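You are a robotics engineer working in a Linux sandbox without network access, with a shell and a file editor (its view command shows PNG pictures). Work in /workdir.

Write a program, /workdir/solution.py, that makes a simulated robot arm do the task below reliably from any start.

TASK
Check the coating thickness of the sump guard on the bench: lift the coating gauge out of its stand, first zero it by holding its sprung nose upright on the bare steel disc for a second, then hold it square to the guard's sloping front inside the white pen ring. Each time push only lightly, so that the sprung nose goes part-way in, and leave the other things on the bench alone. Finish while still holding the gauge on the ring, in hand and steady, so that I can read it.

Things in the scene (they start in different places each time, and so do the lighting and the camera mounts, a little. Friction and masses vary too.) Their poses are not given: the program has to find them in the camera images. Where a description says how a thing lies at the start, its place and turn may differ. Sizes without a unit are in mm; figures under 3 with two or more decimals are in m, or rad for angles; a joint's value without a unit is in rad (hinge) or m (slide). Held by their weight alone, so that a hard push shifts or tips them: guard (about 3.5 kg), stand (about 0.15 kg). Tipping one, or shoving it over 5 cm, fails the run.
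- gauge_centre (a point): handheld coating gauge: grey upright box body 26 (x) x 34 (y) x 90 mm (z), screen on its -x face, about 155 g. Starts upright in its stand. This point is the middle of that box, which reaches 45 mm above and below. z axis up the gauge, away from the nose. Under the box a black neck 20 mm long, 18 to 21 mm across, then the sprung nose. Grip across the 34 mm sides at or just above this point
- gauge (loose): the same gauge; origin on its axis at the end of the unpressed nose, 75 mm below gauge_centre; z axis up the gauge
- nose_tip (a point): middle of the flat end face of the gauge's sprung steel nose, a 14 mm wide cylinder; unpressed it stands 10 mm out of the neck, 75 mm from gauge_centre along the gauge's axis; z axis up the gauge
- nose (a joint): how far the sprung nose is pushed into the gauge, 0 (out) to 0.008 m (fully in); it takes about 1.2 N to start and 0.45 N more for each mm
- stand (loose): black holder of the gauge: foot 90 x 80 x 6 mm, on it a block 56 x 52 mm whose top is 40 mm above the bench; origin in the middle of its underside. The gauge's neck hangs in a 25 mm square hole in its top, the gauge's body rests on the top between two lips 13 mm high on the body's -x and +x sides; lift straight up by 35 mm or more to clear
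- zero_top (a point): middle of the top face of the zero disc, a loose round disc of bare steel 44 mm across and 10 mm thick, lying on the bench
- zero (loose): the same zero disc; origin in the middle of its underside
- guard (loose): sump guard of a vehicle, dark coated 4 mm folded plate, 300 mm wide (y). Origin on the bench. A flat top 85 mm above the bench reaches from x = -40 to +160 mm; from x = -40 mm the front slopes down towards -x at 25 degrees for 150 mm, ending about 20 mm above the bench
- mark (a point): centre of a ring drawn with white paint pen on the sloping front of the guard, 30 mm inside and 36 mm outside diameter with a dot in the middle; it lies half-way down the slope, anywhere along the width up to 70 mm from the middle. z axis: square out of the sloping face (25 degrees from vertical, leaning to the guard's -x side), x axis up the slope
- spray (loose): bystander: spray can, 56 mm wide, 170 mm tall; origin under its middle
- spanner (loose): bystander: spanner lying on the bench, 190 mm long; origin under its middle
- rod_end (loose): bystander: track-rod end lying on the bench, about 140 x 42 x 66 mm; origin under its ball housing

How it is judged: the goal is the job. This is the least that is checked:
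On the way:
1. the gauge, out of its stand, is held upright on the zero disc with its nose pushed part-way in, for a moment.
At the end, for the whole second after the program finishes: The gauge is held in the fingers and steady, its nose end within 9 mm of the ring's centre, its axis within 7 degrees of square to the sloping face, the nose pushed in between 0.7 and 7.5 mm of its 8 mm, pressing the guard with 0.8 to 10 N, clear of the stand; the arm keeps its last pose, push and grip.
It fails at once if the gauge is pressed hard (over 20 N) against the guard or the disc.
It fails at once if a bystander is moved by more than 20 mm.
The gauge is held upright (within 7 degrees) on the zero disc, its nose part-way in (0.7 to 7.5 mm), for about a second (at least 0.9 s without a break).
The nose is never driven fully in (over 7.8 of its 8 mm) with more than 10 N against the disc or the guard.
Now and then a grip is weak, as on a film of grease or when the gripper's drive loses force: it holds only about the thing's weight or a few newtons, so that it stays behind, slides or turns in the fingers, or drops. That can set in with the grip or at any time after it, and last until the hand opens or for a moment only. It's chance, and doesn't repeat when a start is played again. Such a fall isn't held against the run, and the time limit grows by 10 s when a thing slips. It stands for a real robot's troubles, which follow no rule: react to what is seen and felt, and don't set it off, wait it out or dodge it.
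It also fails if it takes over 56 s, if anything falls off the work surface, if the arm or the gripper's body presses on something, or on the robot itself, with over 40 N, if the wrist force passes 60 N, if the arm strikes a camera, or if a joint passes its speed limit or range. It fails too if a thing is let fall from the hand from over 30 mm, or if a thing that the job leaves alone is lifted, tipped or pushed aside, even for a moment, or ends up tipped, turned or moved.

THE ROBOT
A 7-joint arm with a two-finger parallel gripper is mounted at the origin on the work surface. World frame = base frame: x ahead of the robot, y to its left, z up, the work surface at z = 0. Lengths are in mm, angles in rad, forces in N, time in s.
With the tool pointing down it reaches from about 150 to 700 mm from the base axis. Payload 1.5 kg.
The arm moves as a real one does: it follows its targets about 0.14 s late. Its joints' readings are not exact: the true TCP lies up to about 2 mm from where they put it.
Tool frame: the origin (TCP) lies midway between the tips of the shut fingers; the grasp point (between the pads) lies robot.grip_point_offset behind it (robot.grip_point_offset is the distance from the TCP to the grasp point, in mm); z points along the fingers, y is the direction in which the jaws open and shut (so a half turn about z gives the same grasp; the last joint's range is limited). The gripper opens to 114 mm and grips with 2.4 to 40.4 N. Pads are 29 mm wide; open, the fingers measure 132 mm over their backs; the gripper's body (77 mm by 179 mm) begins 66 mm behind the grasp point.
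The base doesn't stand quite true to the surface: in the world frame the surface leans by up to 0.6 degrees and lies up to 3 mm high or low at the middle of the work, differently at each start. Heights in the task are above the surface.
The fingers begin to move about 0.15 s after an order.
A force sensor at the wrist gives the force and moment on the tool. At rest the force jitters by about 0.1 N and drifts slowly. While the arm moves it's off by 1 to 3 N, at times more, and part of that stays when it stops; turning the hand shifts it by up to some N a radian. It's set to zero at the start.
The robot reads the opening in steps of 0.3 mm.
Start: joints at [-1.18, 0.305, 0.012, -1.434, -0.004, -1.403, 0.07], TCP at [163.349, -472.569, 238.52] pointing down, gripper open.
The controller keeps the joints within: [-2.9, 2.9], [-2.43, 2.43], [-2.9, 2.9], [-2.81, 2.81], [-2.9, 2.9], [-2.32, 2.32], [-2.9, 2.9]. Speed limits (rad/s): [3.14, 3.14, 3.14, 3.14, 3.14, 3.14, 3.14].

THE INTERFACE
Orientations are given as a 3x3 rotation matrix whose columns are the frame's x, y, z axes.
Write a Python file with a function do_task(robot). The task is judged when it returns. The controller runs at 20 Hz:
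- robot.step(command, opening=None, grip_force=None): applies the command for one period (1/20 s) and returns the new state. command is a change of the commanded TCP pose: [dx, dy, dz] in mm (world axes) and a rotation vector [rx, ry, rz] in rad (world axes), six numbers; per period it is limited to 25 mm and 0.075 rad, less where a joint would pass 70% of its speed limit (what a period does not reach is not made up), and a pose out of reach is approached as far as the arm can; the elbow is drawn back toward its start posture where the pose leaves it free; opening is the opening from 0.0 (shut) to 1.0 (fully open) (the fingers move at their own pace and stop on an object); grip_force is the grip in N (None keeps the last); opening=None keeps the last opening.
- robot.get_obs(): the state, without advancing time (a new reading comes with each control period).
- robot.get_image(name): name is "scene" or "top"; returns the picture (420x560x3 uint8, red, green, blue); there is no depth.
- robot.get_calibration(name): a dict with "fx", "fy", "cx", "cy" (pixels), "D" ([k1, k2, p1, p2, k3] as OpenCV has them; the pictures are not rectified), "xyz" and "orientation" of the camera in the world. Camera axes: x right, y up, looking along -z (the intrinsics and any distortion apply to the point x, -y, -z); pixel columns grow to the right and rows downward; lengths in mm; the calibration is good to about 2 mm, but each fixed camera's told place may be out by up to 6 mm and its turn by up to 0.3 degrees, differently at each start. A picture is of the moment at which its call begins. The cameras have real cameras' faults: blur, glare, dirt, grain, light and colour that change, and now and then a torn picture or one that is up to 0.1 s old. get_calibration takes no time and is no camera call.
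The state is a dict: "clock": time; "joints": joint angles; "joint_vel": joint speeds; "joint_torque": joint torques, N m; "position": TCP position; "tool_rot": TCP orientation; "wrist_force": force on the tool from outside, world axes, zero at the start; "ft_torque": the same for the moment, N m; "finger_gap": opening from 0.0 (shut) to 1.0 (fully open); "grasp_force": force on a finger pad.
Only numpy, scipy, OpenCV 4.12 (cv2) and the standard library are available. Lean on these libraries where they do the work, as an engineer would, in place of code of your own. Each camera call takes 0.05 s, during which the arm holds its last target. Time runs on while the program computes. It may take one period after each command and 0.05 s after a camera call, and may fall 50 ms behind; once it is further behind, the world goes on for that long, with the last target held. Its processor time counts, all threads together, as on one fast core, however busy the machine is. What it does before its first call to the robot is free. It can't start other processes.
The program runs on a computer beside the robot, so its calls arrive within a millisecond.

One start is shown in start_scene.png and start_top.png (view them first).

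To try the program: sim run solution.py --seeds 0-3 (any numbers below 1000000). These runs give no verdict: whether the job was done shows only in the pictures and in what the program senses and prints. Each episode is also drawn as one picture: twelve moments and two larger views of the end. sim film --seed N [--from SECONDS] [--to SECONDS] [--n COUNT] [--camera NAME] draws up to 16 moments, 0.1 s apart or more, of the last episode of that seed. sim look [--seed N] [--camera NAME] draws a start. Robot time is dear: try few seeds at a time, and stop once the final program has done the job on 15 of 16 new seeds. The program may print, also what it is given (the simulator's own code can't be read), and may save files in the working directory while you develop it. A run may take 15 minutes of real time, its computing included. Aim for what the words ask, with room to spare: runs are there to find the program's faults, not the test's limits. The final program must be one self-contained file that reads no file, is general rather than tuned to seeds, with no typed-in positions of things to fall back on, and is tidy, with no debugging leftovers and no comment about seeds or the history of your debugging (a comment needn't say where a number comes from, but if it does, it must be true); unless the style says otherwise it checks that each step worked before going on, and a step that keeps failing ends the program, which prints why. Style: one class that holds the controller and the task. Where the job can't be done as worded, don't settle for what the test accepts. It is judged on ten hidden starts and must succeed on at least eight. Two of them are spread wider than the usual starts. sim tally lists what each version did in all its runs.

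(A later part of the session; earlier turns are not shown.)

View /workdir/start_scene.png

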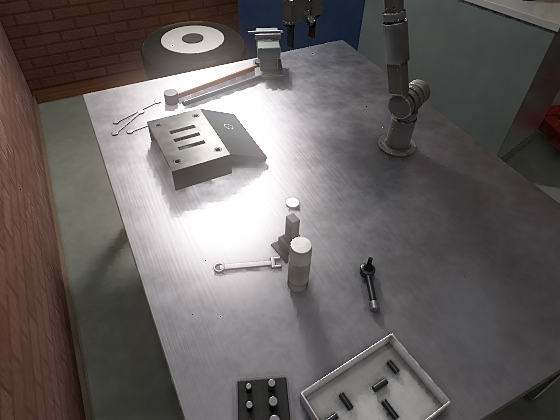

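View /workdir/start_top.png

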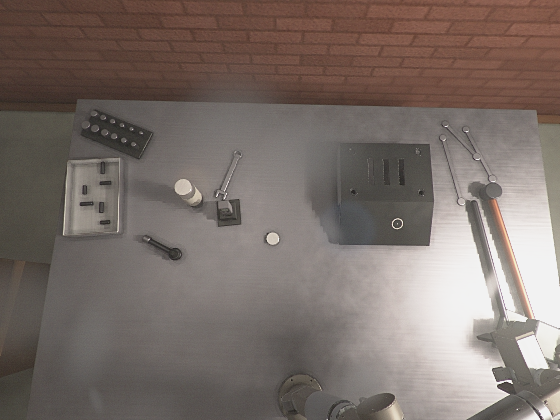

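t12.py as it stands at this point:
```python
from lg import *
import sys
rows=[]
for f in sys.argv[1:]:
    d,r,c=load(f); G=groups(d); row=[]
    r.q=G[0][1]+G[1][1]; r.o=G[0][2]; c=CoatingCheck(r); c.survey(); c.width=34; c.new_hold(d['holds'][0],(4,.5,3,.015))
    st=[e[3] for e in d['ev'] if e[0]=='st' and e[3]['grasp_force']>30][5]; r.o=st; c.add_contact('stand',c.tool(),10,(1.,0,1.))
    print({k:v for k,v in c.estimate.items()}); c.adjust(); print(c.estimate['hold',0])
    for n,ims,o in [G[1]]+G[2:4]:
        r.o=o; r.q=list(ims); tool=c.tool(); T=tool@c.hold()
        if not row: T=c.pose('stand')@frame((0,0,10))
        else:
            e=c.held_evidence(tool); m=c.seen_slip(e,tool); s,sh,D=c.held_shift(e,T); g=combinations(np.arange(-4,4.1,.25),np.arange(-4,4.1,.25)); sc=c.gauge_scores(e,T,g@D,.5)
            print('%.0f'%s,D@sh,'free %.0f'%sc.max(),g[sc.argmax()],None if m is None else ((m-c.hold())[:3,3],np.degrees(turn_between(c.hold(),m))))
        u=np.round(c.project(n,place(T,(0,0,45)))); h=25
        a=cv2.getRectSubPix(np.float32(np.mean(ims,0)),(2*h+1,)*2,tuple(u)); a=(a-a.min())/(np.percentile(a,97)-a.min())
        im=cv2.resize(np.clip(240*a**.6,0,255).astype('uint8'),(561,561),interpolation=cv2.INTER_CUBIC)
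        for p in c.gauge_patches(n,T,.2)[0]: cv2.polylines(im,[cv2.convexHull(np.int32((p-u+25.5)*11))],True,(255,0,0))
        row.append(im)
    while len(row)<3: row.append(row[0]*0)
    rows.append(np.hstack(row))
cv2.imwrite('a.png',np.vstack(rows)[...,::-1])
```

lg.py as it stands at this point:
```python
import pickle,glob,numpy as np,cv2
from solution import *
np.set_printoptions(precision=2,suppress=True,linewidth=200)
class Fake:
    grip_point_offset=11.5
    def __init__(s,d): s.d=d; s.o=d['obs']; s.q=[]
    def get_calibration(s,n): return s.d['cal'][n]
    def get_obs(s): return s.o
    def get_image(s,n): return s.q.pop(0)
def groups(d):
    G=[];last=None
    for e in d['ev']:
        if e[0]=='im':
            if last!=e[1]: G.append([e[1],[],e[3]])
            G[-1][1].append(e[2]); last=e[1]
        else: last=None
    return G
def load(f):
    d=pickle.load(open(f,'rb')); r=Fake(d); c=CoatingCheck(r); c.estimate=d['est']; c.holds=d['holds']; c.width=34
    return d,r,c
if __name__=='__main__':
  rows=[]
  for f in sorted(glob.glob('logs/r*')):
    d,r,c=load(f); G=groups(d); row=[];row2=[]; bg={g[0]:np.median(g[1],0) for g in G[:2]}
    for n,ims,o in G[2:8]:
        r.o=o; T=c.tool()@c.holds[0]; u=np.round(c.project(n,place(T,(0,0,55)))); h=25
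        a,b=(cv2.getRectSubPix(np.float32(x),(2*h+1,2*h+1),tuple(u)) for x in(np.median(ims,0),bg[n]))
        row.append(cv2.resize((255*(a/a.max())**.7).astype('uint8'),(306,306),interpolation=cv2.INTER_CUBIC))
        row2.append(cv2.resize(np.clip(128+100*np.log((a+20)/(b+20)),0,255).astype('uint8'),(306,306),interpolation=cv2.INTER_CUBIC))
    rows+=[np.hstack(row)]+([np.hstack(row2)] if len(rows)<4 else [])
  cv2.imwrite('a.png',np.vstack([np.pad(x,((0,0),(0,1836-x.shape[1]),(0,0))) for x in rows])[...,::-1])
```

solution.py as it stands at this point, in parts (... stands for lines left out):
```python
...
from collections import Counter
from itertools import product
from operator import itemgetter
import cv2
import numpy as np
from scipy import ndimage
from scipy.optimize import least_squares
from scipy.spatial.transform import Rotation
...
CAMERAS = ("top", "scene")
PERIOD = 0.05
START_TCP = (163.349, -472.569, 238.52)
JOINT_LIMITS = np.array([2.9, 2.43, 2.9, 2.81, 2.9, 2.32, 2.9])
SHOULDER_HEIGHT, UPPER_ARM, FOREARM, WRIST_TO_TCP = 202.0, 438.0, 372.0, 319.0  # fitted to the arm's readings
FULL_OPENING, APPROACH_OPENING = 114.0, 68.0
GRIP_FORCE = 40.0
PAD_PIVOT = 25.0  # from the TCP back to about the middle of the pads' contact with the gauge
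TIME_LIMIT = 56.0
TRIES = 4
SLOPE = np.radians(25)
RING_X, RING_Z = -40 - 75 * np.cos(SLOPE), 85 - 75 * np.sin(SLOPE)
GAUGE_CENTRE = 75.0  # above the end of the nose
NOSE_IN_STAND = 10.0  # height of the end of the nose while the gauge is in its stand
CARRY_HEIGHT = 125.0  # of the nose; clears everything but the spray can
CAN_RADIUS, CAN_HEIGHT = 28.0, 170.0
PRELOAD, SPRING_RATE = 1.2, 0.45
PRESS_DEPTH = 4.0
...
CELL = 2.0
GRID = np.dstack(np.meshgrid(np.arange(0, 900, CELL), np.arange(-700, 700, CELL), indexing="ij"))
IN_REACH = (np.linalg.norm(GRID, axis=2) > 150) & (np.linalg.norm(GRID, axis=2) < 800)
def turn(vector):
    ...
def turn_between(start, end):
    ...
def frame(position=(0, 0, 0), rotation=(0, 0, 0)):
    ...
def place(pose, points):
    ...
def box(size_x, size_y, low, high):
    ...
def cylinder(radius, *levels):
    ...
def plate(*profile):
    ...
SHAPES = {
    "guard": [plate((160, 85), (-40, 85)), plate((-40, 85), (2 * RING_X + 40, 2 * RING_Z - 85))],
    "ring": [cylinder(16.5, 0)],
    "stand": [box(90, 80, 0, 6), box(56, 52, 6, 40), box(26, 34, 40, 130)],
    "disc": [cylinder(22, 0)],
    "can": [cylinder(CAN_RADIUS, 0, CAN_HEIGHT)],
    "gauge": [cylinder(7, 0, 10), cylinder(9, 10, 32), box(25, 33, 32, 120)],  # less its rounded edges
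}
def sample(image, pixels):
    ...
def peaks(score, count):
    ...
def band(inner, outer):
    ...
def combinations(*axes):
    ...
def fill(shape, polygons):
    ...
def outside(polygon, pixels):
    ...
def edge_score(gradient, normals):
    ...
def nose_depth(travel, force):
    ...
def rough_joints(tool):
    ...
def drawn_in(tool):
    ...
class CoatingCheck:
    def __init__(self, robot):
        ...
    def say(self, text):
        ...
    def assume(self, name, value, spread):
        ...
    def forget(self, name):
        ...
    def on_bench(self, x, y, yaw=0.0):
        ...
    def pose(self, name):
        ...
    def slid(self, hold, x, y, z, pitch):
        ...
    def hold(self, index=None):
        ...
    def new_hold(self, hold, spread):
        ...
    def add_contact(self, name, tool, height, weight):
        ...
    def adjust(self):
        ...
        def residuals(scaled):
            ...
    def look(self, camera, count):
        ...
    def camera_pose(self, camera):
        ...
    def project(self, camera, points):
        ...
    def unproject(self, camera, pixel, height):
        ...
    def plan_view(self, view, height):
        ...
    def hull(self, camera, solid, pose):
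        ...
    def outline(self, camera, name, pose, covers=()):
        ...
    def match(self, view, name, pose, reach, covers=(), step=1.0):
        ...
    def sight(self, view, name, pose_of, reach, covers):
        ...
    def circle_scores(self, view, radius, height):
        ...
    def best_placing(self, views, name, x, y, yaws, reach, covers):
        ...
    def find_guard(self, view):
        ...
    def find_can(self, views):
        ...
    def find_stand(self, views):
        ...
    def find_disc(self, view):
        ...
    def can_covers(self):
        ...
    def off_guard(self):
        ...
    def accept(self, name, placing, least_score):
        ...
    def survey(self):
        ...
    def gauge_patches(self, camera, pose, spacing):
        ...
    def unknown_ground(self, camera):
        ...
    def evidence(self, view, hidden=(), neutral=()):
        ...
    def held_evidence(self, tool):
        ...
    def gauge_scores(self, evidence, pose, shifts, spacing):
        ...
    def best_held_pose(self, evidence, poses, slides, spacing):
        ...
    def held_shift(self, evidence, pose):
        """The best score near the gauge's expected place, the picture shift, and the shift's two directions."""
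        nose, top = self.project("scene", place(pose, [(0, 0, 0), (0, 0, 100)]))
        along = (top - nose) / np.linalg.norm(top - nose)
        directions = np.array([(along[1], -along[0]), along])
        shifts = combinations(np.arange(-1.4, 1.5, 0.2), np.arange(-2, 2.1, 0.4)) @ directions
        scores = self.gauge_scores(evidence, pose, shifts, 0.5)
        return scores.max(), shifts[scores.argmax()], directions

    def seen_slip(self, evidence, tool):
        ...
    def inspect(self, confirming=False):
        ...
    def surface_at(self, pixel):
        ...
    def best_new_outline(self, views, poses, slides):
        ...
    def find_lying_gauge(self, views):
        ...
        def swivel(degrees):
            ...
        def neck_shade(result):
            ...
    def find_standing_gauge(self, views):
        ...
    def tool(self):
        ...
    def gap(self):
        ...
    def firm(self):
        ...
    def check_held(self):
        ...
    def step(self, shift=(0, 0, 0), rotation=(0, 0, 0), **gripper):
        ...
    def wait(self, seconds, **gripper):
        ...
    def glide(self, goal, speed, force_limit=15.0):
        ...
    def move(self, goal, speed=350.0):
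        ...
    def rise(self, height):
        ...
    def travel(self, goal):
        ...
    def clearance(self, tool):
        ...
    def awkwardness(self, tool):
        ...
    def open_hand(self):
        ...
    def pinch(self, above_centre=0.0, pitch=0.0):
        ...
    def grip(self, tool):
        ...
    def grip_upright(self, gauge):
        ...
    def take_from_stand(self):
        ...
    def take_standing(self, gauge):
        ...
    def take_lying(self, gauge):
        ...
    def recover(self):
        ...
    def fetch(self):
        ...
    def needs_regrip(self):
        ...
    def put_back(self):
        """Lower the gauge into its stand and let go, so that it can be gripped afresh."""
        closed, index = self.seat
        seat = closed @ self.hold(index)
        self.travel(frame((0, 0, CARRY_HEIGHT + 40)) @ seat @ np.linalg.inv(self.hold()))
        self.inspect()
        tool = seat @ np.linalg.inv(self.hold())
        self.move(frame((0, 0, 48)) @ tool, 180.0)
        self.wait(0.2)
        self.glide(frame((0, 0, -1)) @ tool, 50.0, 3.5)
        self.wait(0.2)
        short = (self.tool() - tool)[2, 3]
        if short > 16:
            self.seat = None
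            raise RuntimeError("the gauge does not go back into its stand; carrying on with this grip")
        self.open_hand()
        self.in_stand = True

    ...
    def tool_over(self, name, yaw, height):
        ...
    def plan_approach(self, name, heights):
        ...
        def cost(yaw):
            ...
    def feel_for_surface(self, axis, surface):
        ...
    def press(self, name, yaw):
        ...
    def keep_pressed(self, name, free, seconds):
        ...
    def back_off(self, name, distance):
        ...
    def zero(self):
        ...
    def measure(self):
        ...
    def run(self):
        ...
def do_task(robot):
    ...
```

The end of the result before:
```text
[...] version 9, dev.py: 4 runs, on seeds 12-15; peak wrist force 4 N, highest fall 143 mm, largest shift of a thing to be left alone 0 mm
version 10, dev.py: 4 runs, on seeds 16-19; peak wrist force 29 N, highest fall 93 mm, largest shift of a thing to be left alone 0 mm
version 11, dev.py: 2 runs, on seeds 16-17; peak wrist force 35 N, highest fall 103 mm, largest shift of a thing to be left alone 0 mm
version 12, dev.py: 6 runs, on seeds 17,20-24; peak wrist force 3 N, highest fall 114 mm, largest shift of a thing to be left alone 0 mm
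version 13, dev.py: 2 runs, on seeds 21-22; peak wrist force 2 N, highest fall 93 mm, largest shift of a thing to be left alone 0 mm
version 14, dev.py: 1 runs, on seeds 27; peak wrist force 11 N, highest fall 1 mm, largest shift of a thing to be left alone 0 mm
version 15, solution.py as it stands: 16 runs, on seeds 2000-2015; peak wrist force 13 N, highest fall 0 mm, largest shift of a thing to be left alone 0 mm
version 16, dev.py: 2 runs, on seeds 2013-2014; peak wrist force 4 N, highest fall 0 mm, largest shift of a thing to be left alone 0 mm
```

```bash
cd /workdir && python3 t12.py logs/r*; ls old | head -80; cat f2.txt | head -90
```

View /workdir/a.png

```text
{'top': array([-0.76, -1.64,  3.74, -0.  , -0.  , -0.  ]), 'scene': array([ 0.75,  1.67, -0.57,  0.  , -0.  , -0.  ]), 'bench': array([-1.14,  0.  , -0.  ]), 'guard': array([ 655.93, -128.54,    0.03,   39.99]), 'can': array([647.45, 403.74]), 'stand': array([430.76, 194.37,   0.34]), 'disc': array([596.67, 272.49]), ('hold', 0): array([0., 0., 0., 0.])}
[-0.26  0.   -0.12 -0.  ]
224 [1.4 1.2] free 421 [2.75 1.5 ] (array([ 6.56, -0.  , -7.88]), array([ 0., -1., -0.]))
270 [1.4 1.6] free 498 [2.75 1.5 ] (array([ 7.,  0., -8.]), array([-0.,  0.,  0.]))
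{'top': array([ 1.71, -0.68,  1.97, -0.  , -0.  ,  0.  ]), 'scene': array([-1.76,  0.71,  0.41,  0.  ,  0.  , -0.  ]), 'bench': array([-0.86, -0.  , -0.  ]), 'guard': array([ 621.64, -336.23,    0.4 ,   47.52]), 'can': array([640.43, 350.52]), 'stand': array([393.74, 308.72,   1.04]), 'disc': array([566.24, 188.54]), ('hold', 0): array([0., 0., 0., 0.])}
[ 0.05  0.   -0.09  0.  ]
360 [1.4 0.8] free 557 [2.5  0.75] (array([ 6.08,  0.  , -6.74]), array([ 0., -2.,  0.]))
366 [1.4 0.8] free 589 [2.5 1. ] (array([ 6.08, -0.  , -6.74]), array([ 0., -2., -0.]))
e1799215988899.pk
e1799215996417.pk
r216448879.pk
r216455211.pk
r216457867.pk
r216460843.pk
r216835040.pk
r216838347.pk
r216891162.pk
r216895658.pk
r216927529.pk
r216951174.pk
r217598773.pk
r217607912.pk
r217632478.pk
r217823237.pk
r217825121.pk
r217854812.pk
r218025869.pk
r218033915.pk
r218037861.pk
r218039189.pk
r218125087.pk
r218137845.pk
r218137994.pk
r218160155.pk
r218510094.pk
r218512121.pk
r218520437.pk
r218524907.pk
r218706306.pk
r218768278.pk
r218769775.pk
r218773142.pk
r218998914.pk
r219129193.pk
r219132050.pk
r219134417.pk
r219134982.pk
r219192923.pk
r219196460.pk
r219778471.pk
r219788904.pk
r219933138.pk
seed 2008: ran (27.79 s, 1.89 s of it while the program computed)
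  peaks (forces smoothed over 0.04 s; joint_speed as a share of its limit): {'wrist_N': 2.96, 'joint_speed': 0.39}
  printed:
      8.4 s  holding the gauge: 34 mm, 2.0 N
     15.7 s  touched the disc +0.1 mm beyond where it was expected
     17.0 s  held on the disc with 3.2 N
     25.6 s  touched the ring +0.6 mm beyond where it was expected
     26.1 s  held on the ring with 3.4 N
     26.5 s  the gauge is on the ring and can be read
seed 2009: ran (36.27 s, 2.87 s of it while the program computed)
  peaks (forces smoothed over 0.04 s; joint_speed as a share of its limit): {'wrist_N': 3.09, 'joint_speed': 0.38}
  printed:
      8.9 s  holding the gauge: 34 mm, 1.4 N
     16.0 s  touched the disc -0.4 mm beyond where it was expected
     17.3 s  held on the disc with 3.0 N
     26.9 s  touched the ring +3.6 mm beyond where it was expected
     27.4 s  held on the ring with 3.3 N
     28.3 s  measure: the gauge is not centred and square on the ring
     34.1 s  touched the ring +0.3 mm beyond where it was expected
     34.6 s  held on the ring with 2.8 N
     35.0 s  the gauge is on the ring and can be read
seed 2010: ran (27.75 s, 2.45 s of it while the program computed)
  peaks (forces smoothed over 0.04 s; joint_speed as a share of its limit): {'wrist_N': 2.79, 'joint_speed': 0.46}
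  printed:
      8.7 s  holding the gauge: 34 mm, 2.1 N
     15.5 s  touched the disc +0.4 mm beyond where it was expected
     16.8 s  held on the disc with 3.1 N
     25.6 s  touched the ring +1.3 mm beyond where it was expected
     26.1 s  held on the ring with 3.3 N
     26.4 s  the gauge is on the ring and can be read
seed 2011: ran (26.67 s, 1.57 s of it while the program computed)
  peaks (forces smoothed over 0.04 s; joint_speed as a share of its limit): {'wrist_N': 2.81, 'joint_speed': 0.37}
  printed:
      7.9 s  holding the gauge: 34 mm, 1.6 N
     14.6 s  touched the disc +0.2 mm beyond where it was expected
     15.8 s  held on the disc with 3.0 N
     24.5 s  touched the ring +0.2 mm beyond where it was expected
     25.0 s  held on the ring with 3.1 N
     25.4 s  the gauge is on the ring and can be read
seed 2012: ran (28.08 s, 1.63 s of it while the program computed)
  peaks (forces smoothed over 0.04 s; joint_speed as a share of its limit): {'wrist_N': 2.51, 'joint_speed': 0.45}
  printed:
      8.3 s  holding the gauge: 34 mm, 1.2 N
     15.3 s  touched the disc -0.3 mm beyond where it was expected
     16.6 s  held on the disc with 3.4 N
     25.9 s  touched the ring +0.6 mm beyond where it was expected
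     26.4 s  held on the ring with 3.5 N
     26.8 s  the gauge is on the ring and can be read
seed 2013: ran (36.13 s, 2.27 s of it while the program computed)
  peaks (forces smoothed over 0.04 s; joint_speed as a share of its limit): {'wrist_N': 12.71, 'joint_speed': 0.25}
  printed:
      8.2 s  holding the gauge: 34 mm, 1.6 N
     12.0 s  zero: the gauge has slipped in the fingers, by 11 mm at its nose
     17.1 s  put_back: the gauge does not go back into its stand; carrying on with this grip
     23.8 s  touched the disc -6.3 mm beyond where it was expected
     25.1 s  held on the disc with 3.3 N
     34.0 s  touched the ring -1.6 mm beyond where it was expected
     34.5 s  held on the ring with 2.9 N
     34.8 s  the gauge is on the ring and can be read
seed 2014: ran (40.65 s, 2.6 s of it while the program computed)
  peaks (forces smoothed over 0.04 s; joint_speed as a share of its limit): {'wrist_N': 11.3, 'joint_speed': 0.38}
  printed:
      7.8 s  holding the gauge: 34 mm, 1.8 N
     11.0 s  zero: the gauge has slipped in the fingers, by 11 mm at its nose
     15.4 s  put_back: the gauge does not go back into its stand; carrying on with this grip
     21.4 s  zero: touched the disc -9.7 mm beyond where it was expected
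     27.2 s  touched the disc -1.0 mm beyond where it was expected
     28.5 s  held on the disc with 3.1 N
     38.4 s  touched the ring +3.3 mm beyond where it was expected
     38.9 s  held on the ring with 3.4 N
     39.4 s  the gauge is on the ring and can be read
seed 2015: ran (27.88 s, 2.23 s of it while the program computed)
  peaks (forces smoothed over 0.04 s; joint_speed as a share of its limit): {'wrist_N': 3.08, 'joint_speed': 0.29}
  printed:
      8.8 s  holding the gauge: 34 mm, 1.4 N
     15.8 s  touched the disc -0.3 mm beyond where it was expected
     17.1 s  held on the disc with 3.0 N
     25.8 s  touched the ring -0.1 mm beyond where it was expected
     26.3 s  held on the ring with 3.0 N
     26.6 s  the gauge is on the ring and can be read
seed 2008 drawn, picture: /workdir/pics/film_90_2008.png
seed 2009 drawn, picture: /workdir/pics/film_90_2009.png
seed 2010 drawn, picture: /workdir/pics/film_90_2010.png
seed 2011 drawn, picture: /workdir/pics/film_90_2011.png
seed 2012 drawn, picture: /workdir/pics/film_90_2012.png
seed 2013 drawn, picture: /workdir/pics/film_90_2013.png
seed 2014 drawn, picture: /workdir/pics/film_90_2014.png
seed 2015 drawn, picture: /workdir/pics/film_90_2015.png
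8 run
```

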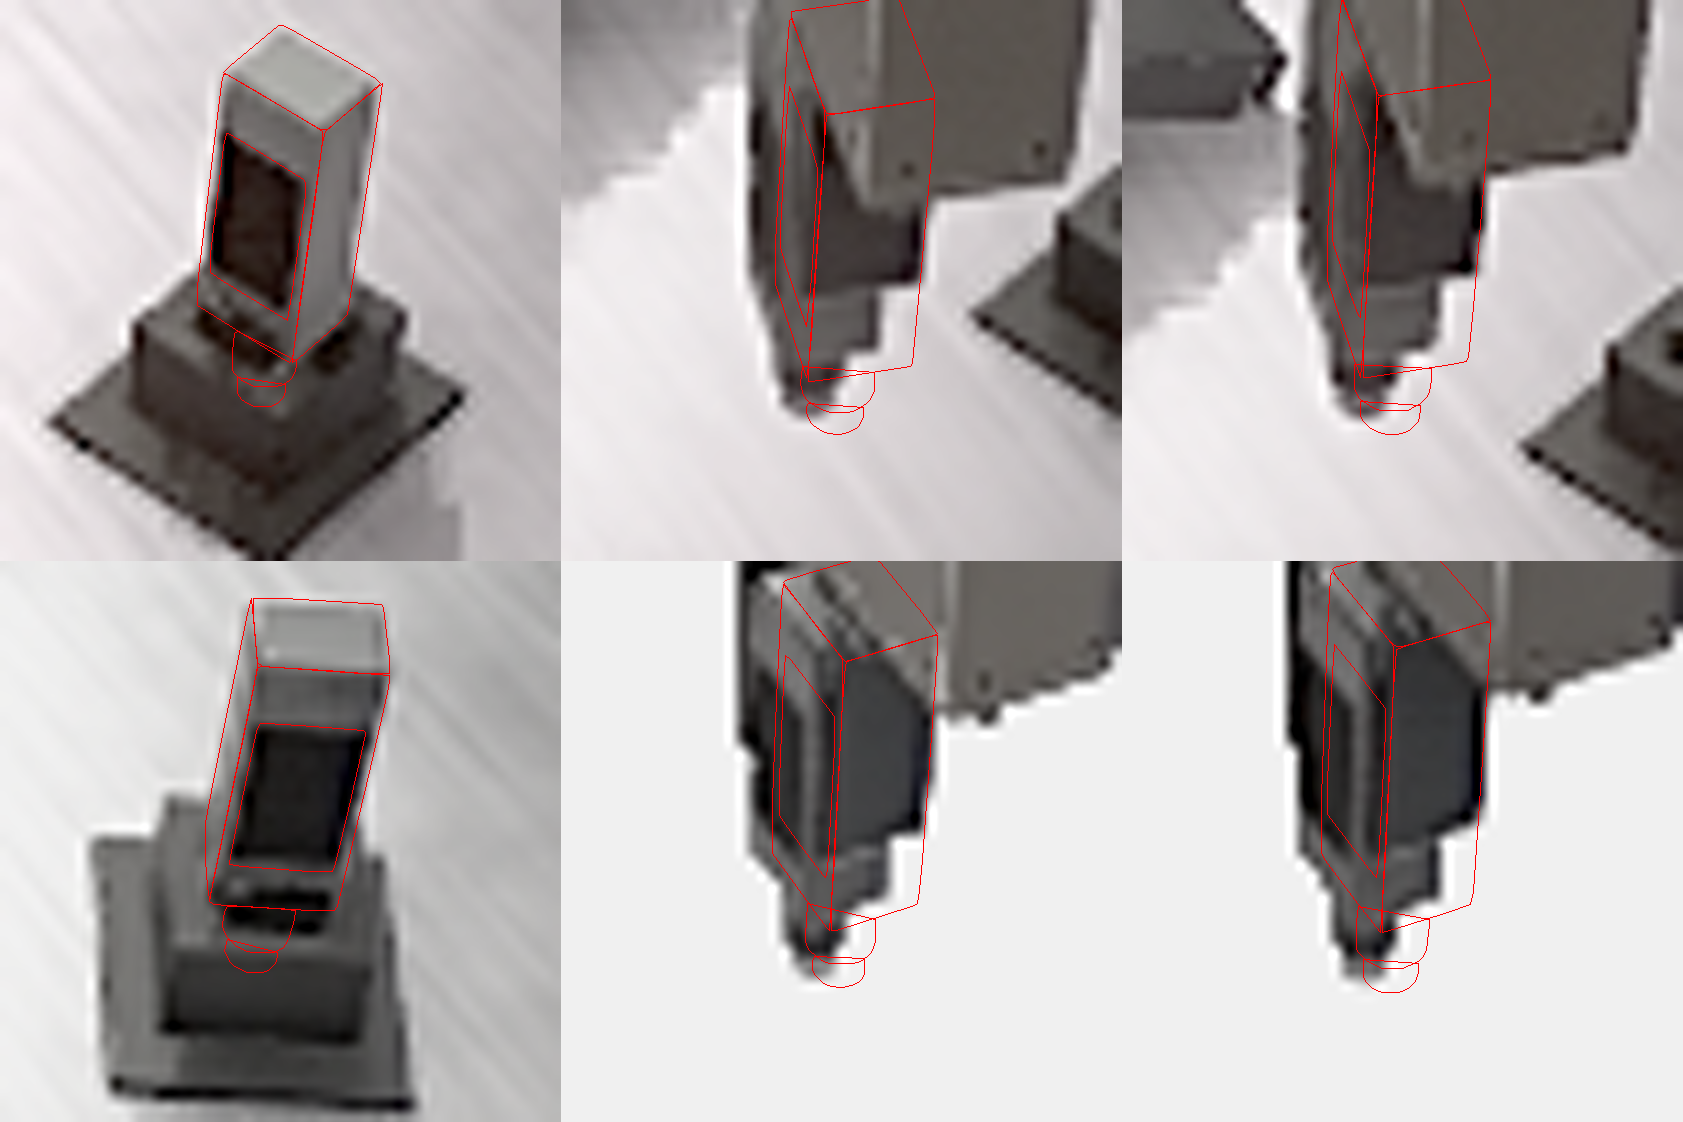

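```bash
cd /workdir && cp solution.py v15.py && python3 - <<'E'
s=open('solution.py').read()
old="""        shifts = combinations(np.arange(-1.4, 1.5, 0.2), np.arange(-2, 2.1, 0.4)) @ directions
"""
new="""        # Until the gauge has been seen in the hand, the cameras' errors and an off-centre grip are still unknown.
        reach = 1.4 if any(name == "gauge" for _, name in self.sightings) else 4.0
        shifts = combinations(np.arange(-reach, reach + 0.1, 0.2), np.arange(-2, 2.1, 0.4)) @ directions
"""
assert old in s
s=s.replace(old,new)
s=s.replace("self.glide(frame((0, 0, -1)) @ tool, 50.0, 3.5)","self.glide(frame((0, 0, -1)) @ tool, 35.0, 3.5)")
open('solution.py','w').write(s)
E
cat > t13.py <<'E'
from lg import *
import sys
for f in sys.argv[1:]:
  try:
    d,r,c=load(f); G=groups(d)
    r.q=G[0][1]+G[1][1]; r.o=G[0][2]; c=CoatingCheck(r); c.survey(); c.width=34; c.new_hold(d['holds'][0],(4,.5,3,.015))
    st=[e[3] for e in d['ev'] if e[0]=='st' and e[3]['grasp_force']>30][5]; r.o=st; c.add_contact('stand',c.tool(),10,(1.,0,1.))
    out=[]
    for n,ims,o in G[2:5]:
        if n!='scene' or o['finger_gap']*114<30 or o['finger_gap']*114>38: break
        r.o=o; r.q=list(ims)[:3]; tool=c.tool(); T=tool@c.hold()
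        e=c.held_evidence(tool); m=c.seen_slip(e,tool); s,sh,D=c.held_shift(e,T)
        if m is not None: out.append('SLIP %s %s F%.0f'%((m-c.hold())[:3,3],np.degrees(turn_between(c.hold(),m))[1].round(),o['grasp_force'])); break
        r.q=list(ims)[:3]; c.inspect(); s2,sh2,D=c.held_shift(e,tool@c.hold())
        out.append('%.0f %s->%s'%(s,D@sh,D@sh2))
    print(f,' | '.join(out),c.estimate['hold',0])
  except Exception as e: print(f,'ERR',repr(e)[:60])
E
python3 t13.py logs/r* old/r*
```

```text
logs/r220457326.pk 422 [2.59 1.62]->[0.6 0.4] | 498 [0.6 0.4]->[0.2 0.4] [ 2.82  0.09 -0.73 -0.  ]
logs/r220460201.pk 555 [2.6  0.81]->[0.2 0.4] | 587 [0.2 0.4]->[-0.   0.4] [ 3.09  0.09 -0.6   0.  ]
old/r216448879.pk 941 [0.2 0.4]->[-0. -0.] | 913 [-0. -0.]->[-0. -0.] [-0.01  0.02 -0.21  0.  ]
old/r216455211.pk 383 [-0.4 -0.4]->[-0.2 -0. ] | 474 [-0.2  0. ]->[-0. -0.] | 497 [-0.2  0. ]->[-0. -0.] [ 1.18 -0.11 -0.23  0.  ]
old/r216457867.pk 126 [1.  0.4]->[0.4 0.4] | 204 [0.4 0. ]->[ 0.2 -0. ] [ 0.59  0.12 -0.37 -0.  ]
old/r216460843.pk 538 [-0.8 -0.4]->[-0.2 -0. ] | 518 [-0.2  0. ]->[-0.2 -0. ] [-0.27 -0.07 -0.15  0.  ]
old/r216835040.pk 642 [0.2 0.4]->[ 0.2 -0. ] | 633 [-0. -0.]->[-0. -0.] | 495 [0.6 0.4]->[0.4 0.4] [ 0.66  0.   -0.04  0.  ]
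old/r216838347.pk 394 [-0.4  0.8]->[-0.   0.8] | 401 [-0.2  0.4]->[-0.   0.4] | 241 [-0.2  1.2]->[-0.2  1.2] [-0.55  0.03 -0.29  0.  ]
old/r216891162.pk 523 [ 0.2 -0. ]->[-0. -0.] | 479 [0.2 0. ]->[-0. -0.] | 32 [ 0.2 -0.4]->[ 0.2 -0.4] [ 0.54  0.01 -0.3  -0.  ]
old/r216895658.pk 490 [0.  1.2]->[-0.   1.2] | 475 [0.2 1.2]->[-0.   0.8] | 323 [0.4 1.2]->[0.2 0.8] [ 0.95  0.01 -0.41  0.  ]
old/r216927529.pk 196 [0.6 0.8]->[0.2 0.8] | 213 [0.2 0.8]->[0.2 0.8] | 171 [0.2 0.4]->[0.2 0.4] [ 0.93  0.06 -0.32  0.  ]
old/r216951174.pk 370 [0.2 0.8]->[-0.   0.8] | 368 [0.  0.4]->[-0.   0.4] | 203 [0.4 1.2]->[0.2 0.8] [ 0.51  0.02 -0.32  0.  ]
old/r217598773.pk 1057 [0.  1.2]->[-0.   1.2] | 519 [0.2 1.2]->[-0.   1.2] | 510 [0.  1.2]->[-0.   1.2] [ 0.4   0.01 -0.44  0.  ]
old/r217607912.pk 284 [1.  0.8]->[0.2 0.8] | 187 [-0.4  0.8]->[-0.2  0.8] | 186 [-0.2  0.8]->[-0.   0.8] [-0.85  0.11 -0.43  0.  ]
old/r217632478.pk 206 [0.4 0.4]->[ 0.2 -0. ] | 391 [-0.4  0.8]->[-0.   0.8] | 387 [0.  0.4]->[-0.   0.4] [ 0.01  0.03 -0.52 -0.  ]
old/r217823237.pk 268 [0.6 0.4]->[ 0.2 -0. ] | 285 [0.2 0. ]->[-0.2 -0. ] | 838 [0.2 1.2]->[0.2 1.2] [ 0.96 -0.03 -0.21  0.  ]
old/r217825121.pk  [0. 0. 0. 0.]
old/r217854812.pk 70 [0.2 1.2]->[-0.   1.2] | 90 [0.  1.2]->[-0.   1.2] [ 0.32  0.01 -0.14  0.  ]
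old/r218025869.pk 348 [-0.4  0. ]->[-0.   0.4] | 349 [0.2 0.4]->[-0.   0.4] | 398 [ 0.6 -0.8]->[ 0.4 -0.8] [-1.18 -0.15  0.23  0.  ]
old/r218033915.pk 465 [ 0. -0.]->[-0. -0.] | 442 [-0. -0.]->[-0. -0.] | 442 [0.2 0. ]->[-0. -0.] [ 0.28 -0.07 -0.13  0.  ]
old/r218037861.pk 318 [-0.2  0.4]->[-0.   0.8] | 313 [0.  0.4]->[-0.   0.4] | 326 [ 1.  -0.4]->[ 0.8 -0.4] [-0.67 -0.16  1.63  0.  ]
old/r218039189.pk 203 [0.6 0.8]->[0.2 0.4] | 195 [0.4 0.4]->[0.2 0.4] | 348 [-0.   0.8]->[-0.   0.8] [ 0.07  0.07 -0.4  -0.  ]
old/r218125087.pk 380 [0.  0.8]->[-0.   0.4] | 402 [0.  0.4]->[-0.   0.4] | 818 [-1.   1.2]->[-0.2  0.8] [ 2.02 -0.04 -0.58  0.  ]
old/r218137845.pk 76 [1.4 1.2]->[0.8 0.8] | 83 [0.6 0.4]->[0.2 0.4] | 278 [0.4 0. ]->[ 0.2 -0. ] [ 1.11 -0.   -0.31 -0.  ]
old/r218137994.pk 338 [ 0. -0.]->[-0.2  0.4] | 345 [-0.2  0. ]->[-0.2 -0. ] | 642 [-0.2 -0.4]->[-0. -0.] [0.07 0.04 0.01 0.  ]
old/r218160155.pk 542 [-0.2  1.6]->[-0.2  1.6] | 568 [-0.2  1.6]->[-0.   1.6] | 506 [0.6 1.6]->[0.2 1.6] [-0.24 -0.19 -0.66  0.  ]
old/r218510094.pk  [0. 0. 0. 0.]
old/r218512121.pk  [0. 0. 0. 0.]
old/r218520437.pk 1338 [-0.4  0. ]->[-0.   0.4] | 1330 [-0.2  0.4]->[-0.   0.4] [ 0.38 -0.09 -0.08  0.  ]
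old/r218524907.pk  [0. 0. 0. 0.]
old/r218706306.pk 314 [0.2 0.4]->[-0.   0.4] | 296 [0.2 0.4]->[-0. -0.] | 860 [-0.6  0.4]->[-0.2  0.8] [ 1.41  0.01 -0.59  0.  ]
old/r218768278.pk 185 [-1.  -0.8]->[-0.  -0.4] [-0.8  -0.05  0.13 -0.  ]
old/r218769775.pk  [0. 0. 0. 0.]
old/r218773142.pk 493 [-0.2  0.8]->[-0.2  1.2] [ 0.01 -0.02 -0.16  0.  ]
old/r218998914.pk 493 [-0.2  0.8]->[-0.   1.2] [-0.   -0.02 -0.14  0.  ]
old/r219129193.pk 217 [-0.6  0.8]->[-0.2  0.8] [-0.5  -0.02 -0.08  0.  ]
old/r219132050.pk  [0. 0. 0. 0.]
old/r219134417.pk 107 [0.8 1.2]->[0.2 0.8] [ 0.61  0.04 -0.35 -0.  ]
old/r219134982.pk 223 [-0.6  0. ]->[-0. -0.] [-0.61 -0.02 -0.    0.  ]
old/r219192923.pk  [0. 0. 0. 0.]
old/r219196460.pk  [0. 0. 0. 0.]
old/r219778471.pk  [0. 0. 0. 0.]
old/r219788904.pk 224 [-0.6  0. ]->[-0. -0.] [-0.61 -0.02 -0.    0.  ]
old/r219933138.pk 279 [1.6 0. ]->[0.2 0.4] | 335 [0.2 0.4]->[0.2 0.4] | 877 [-0.4  0.4]->[-0.2  0.4] [ 2.52 -0.04 -0.2   0.  ]
```

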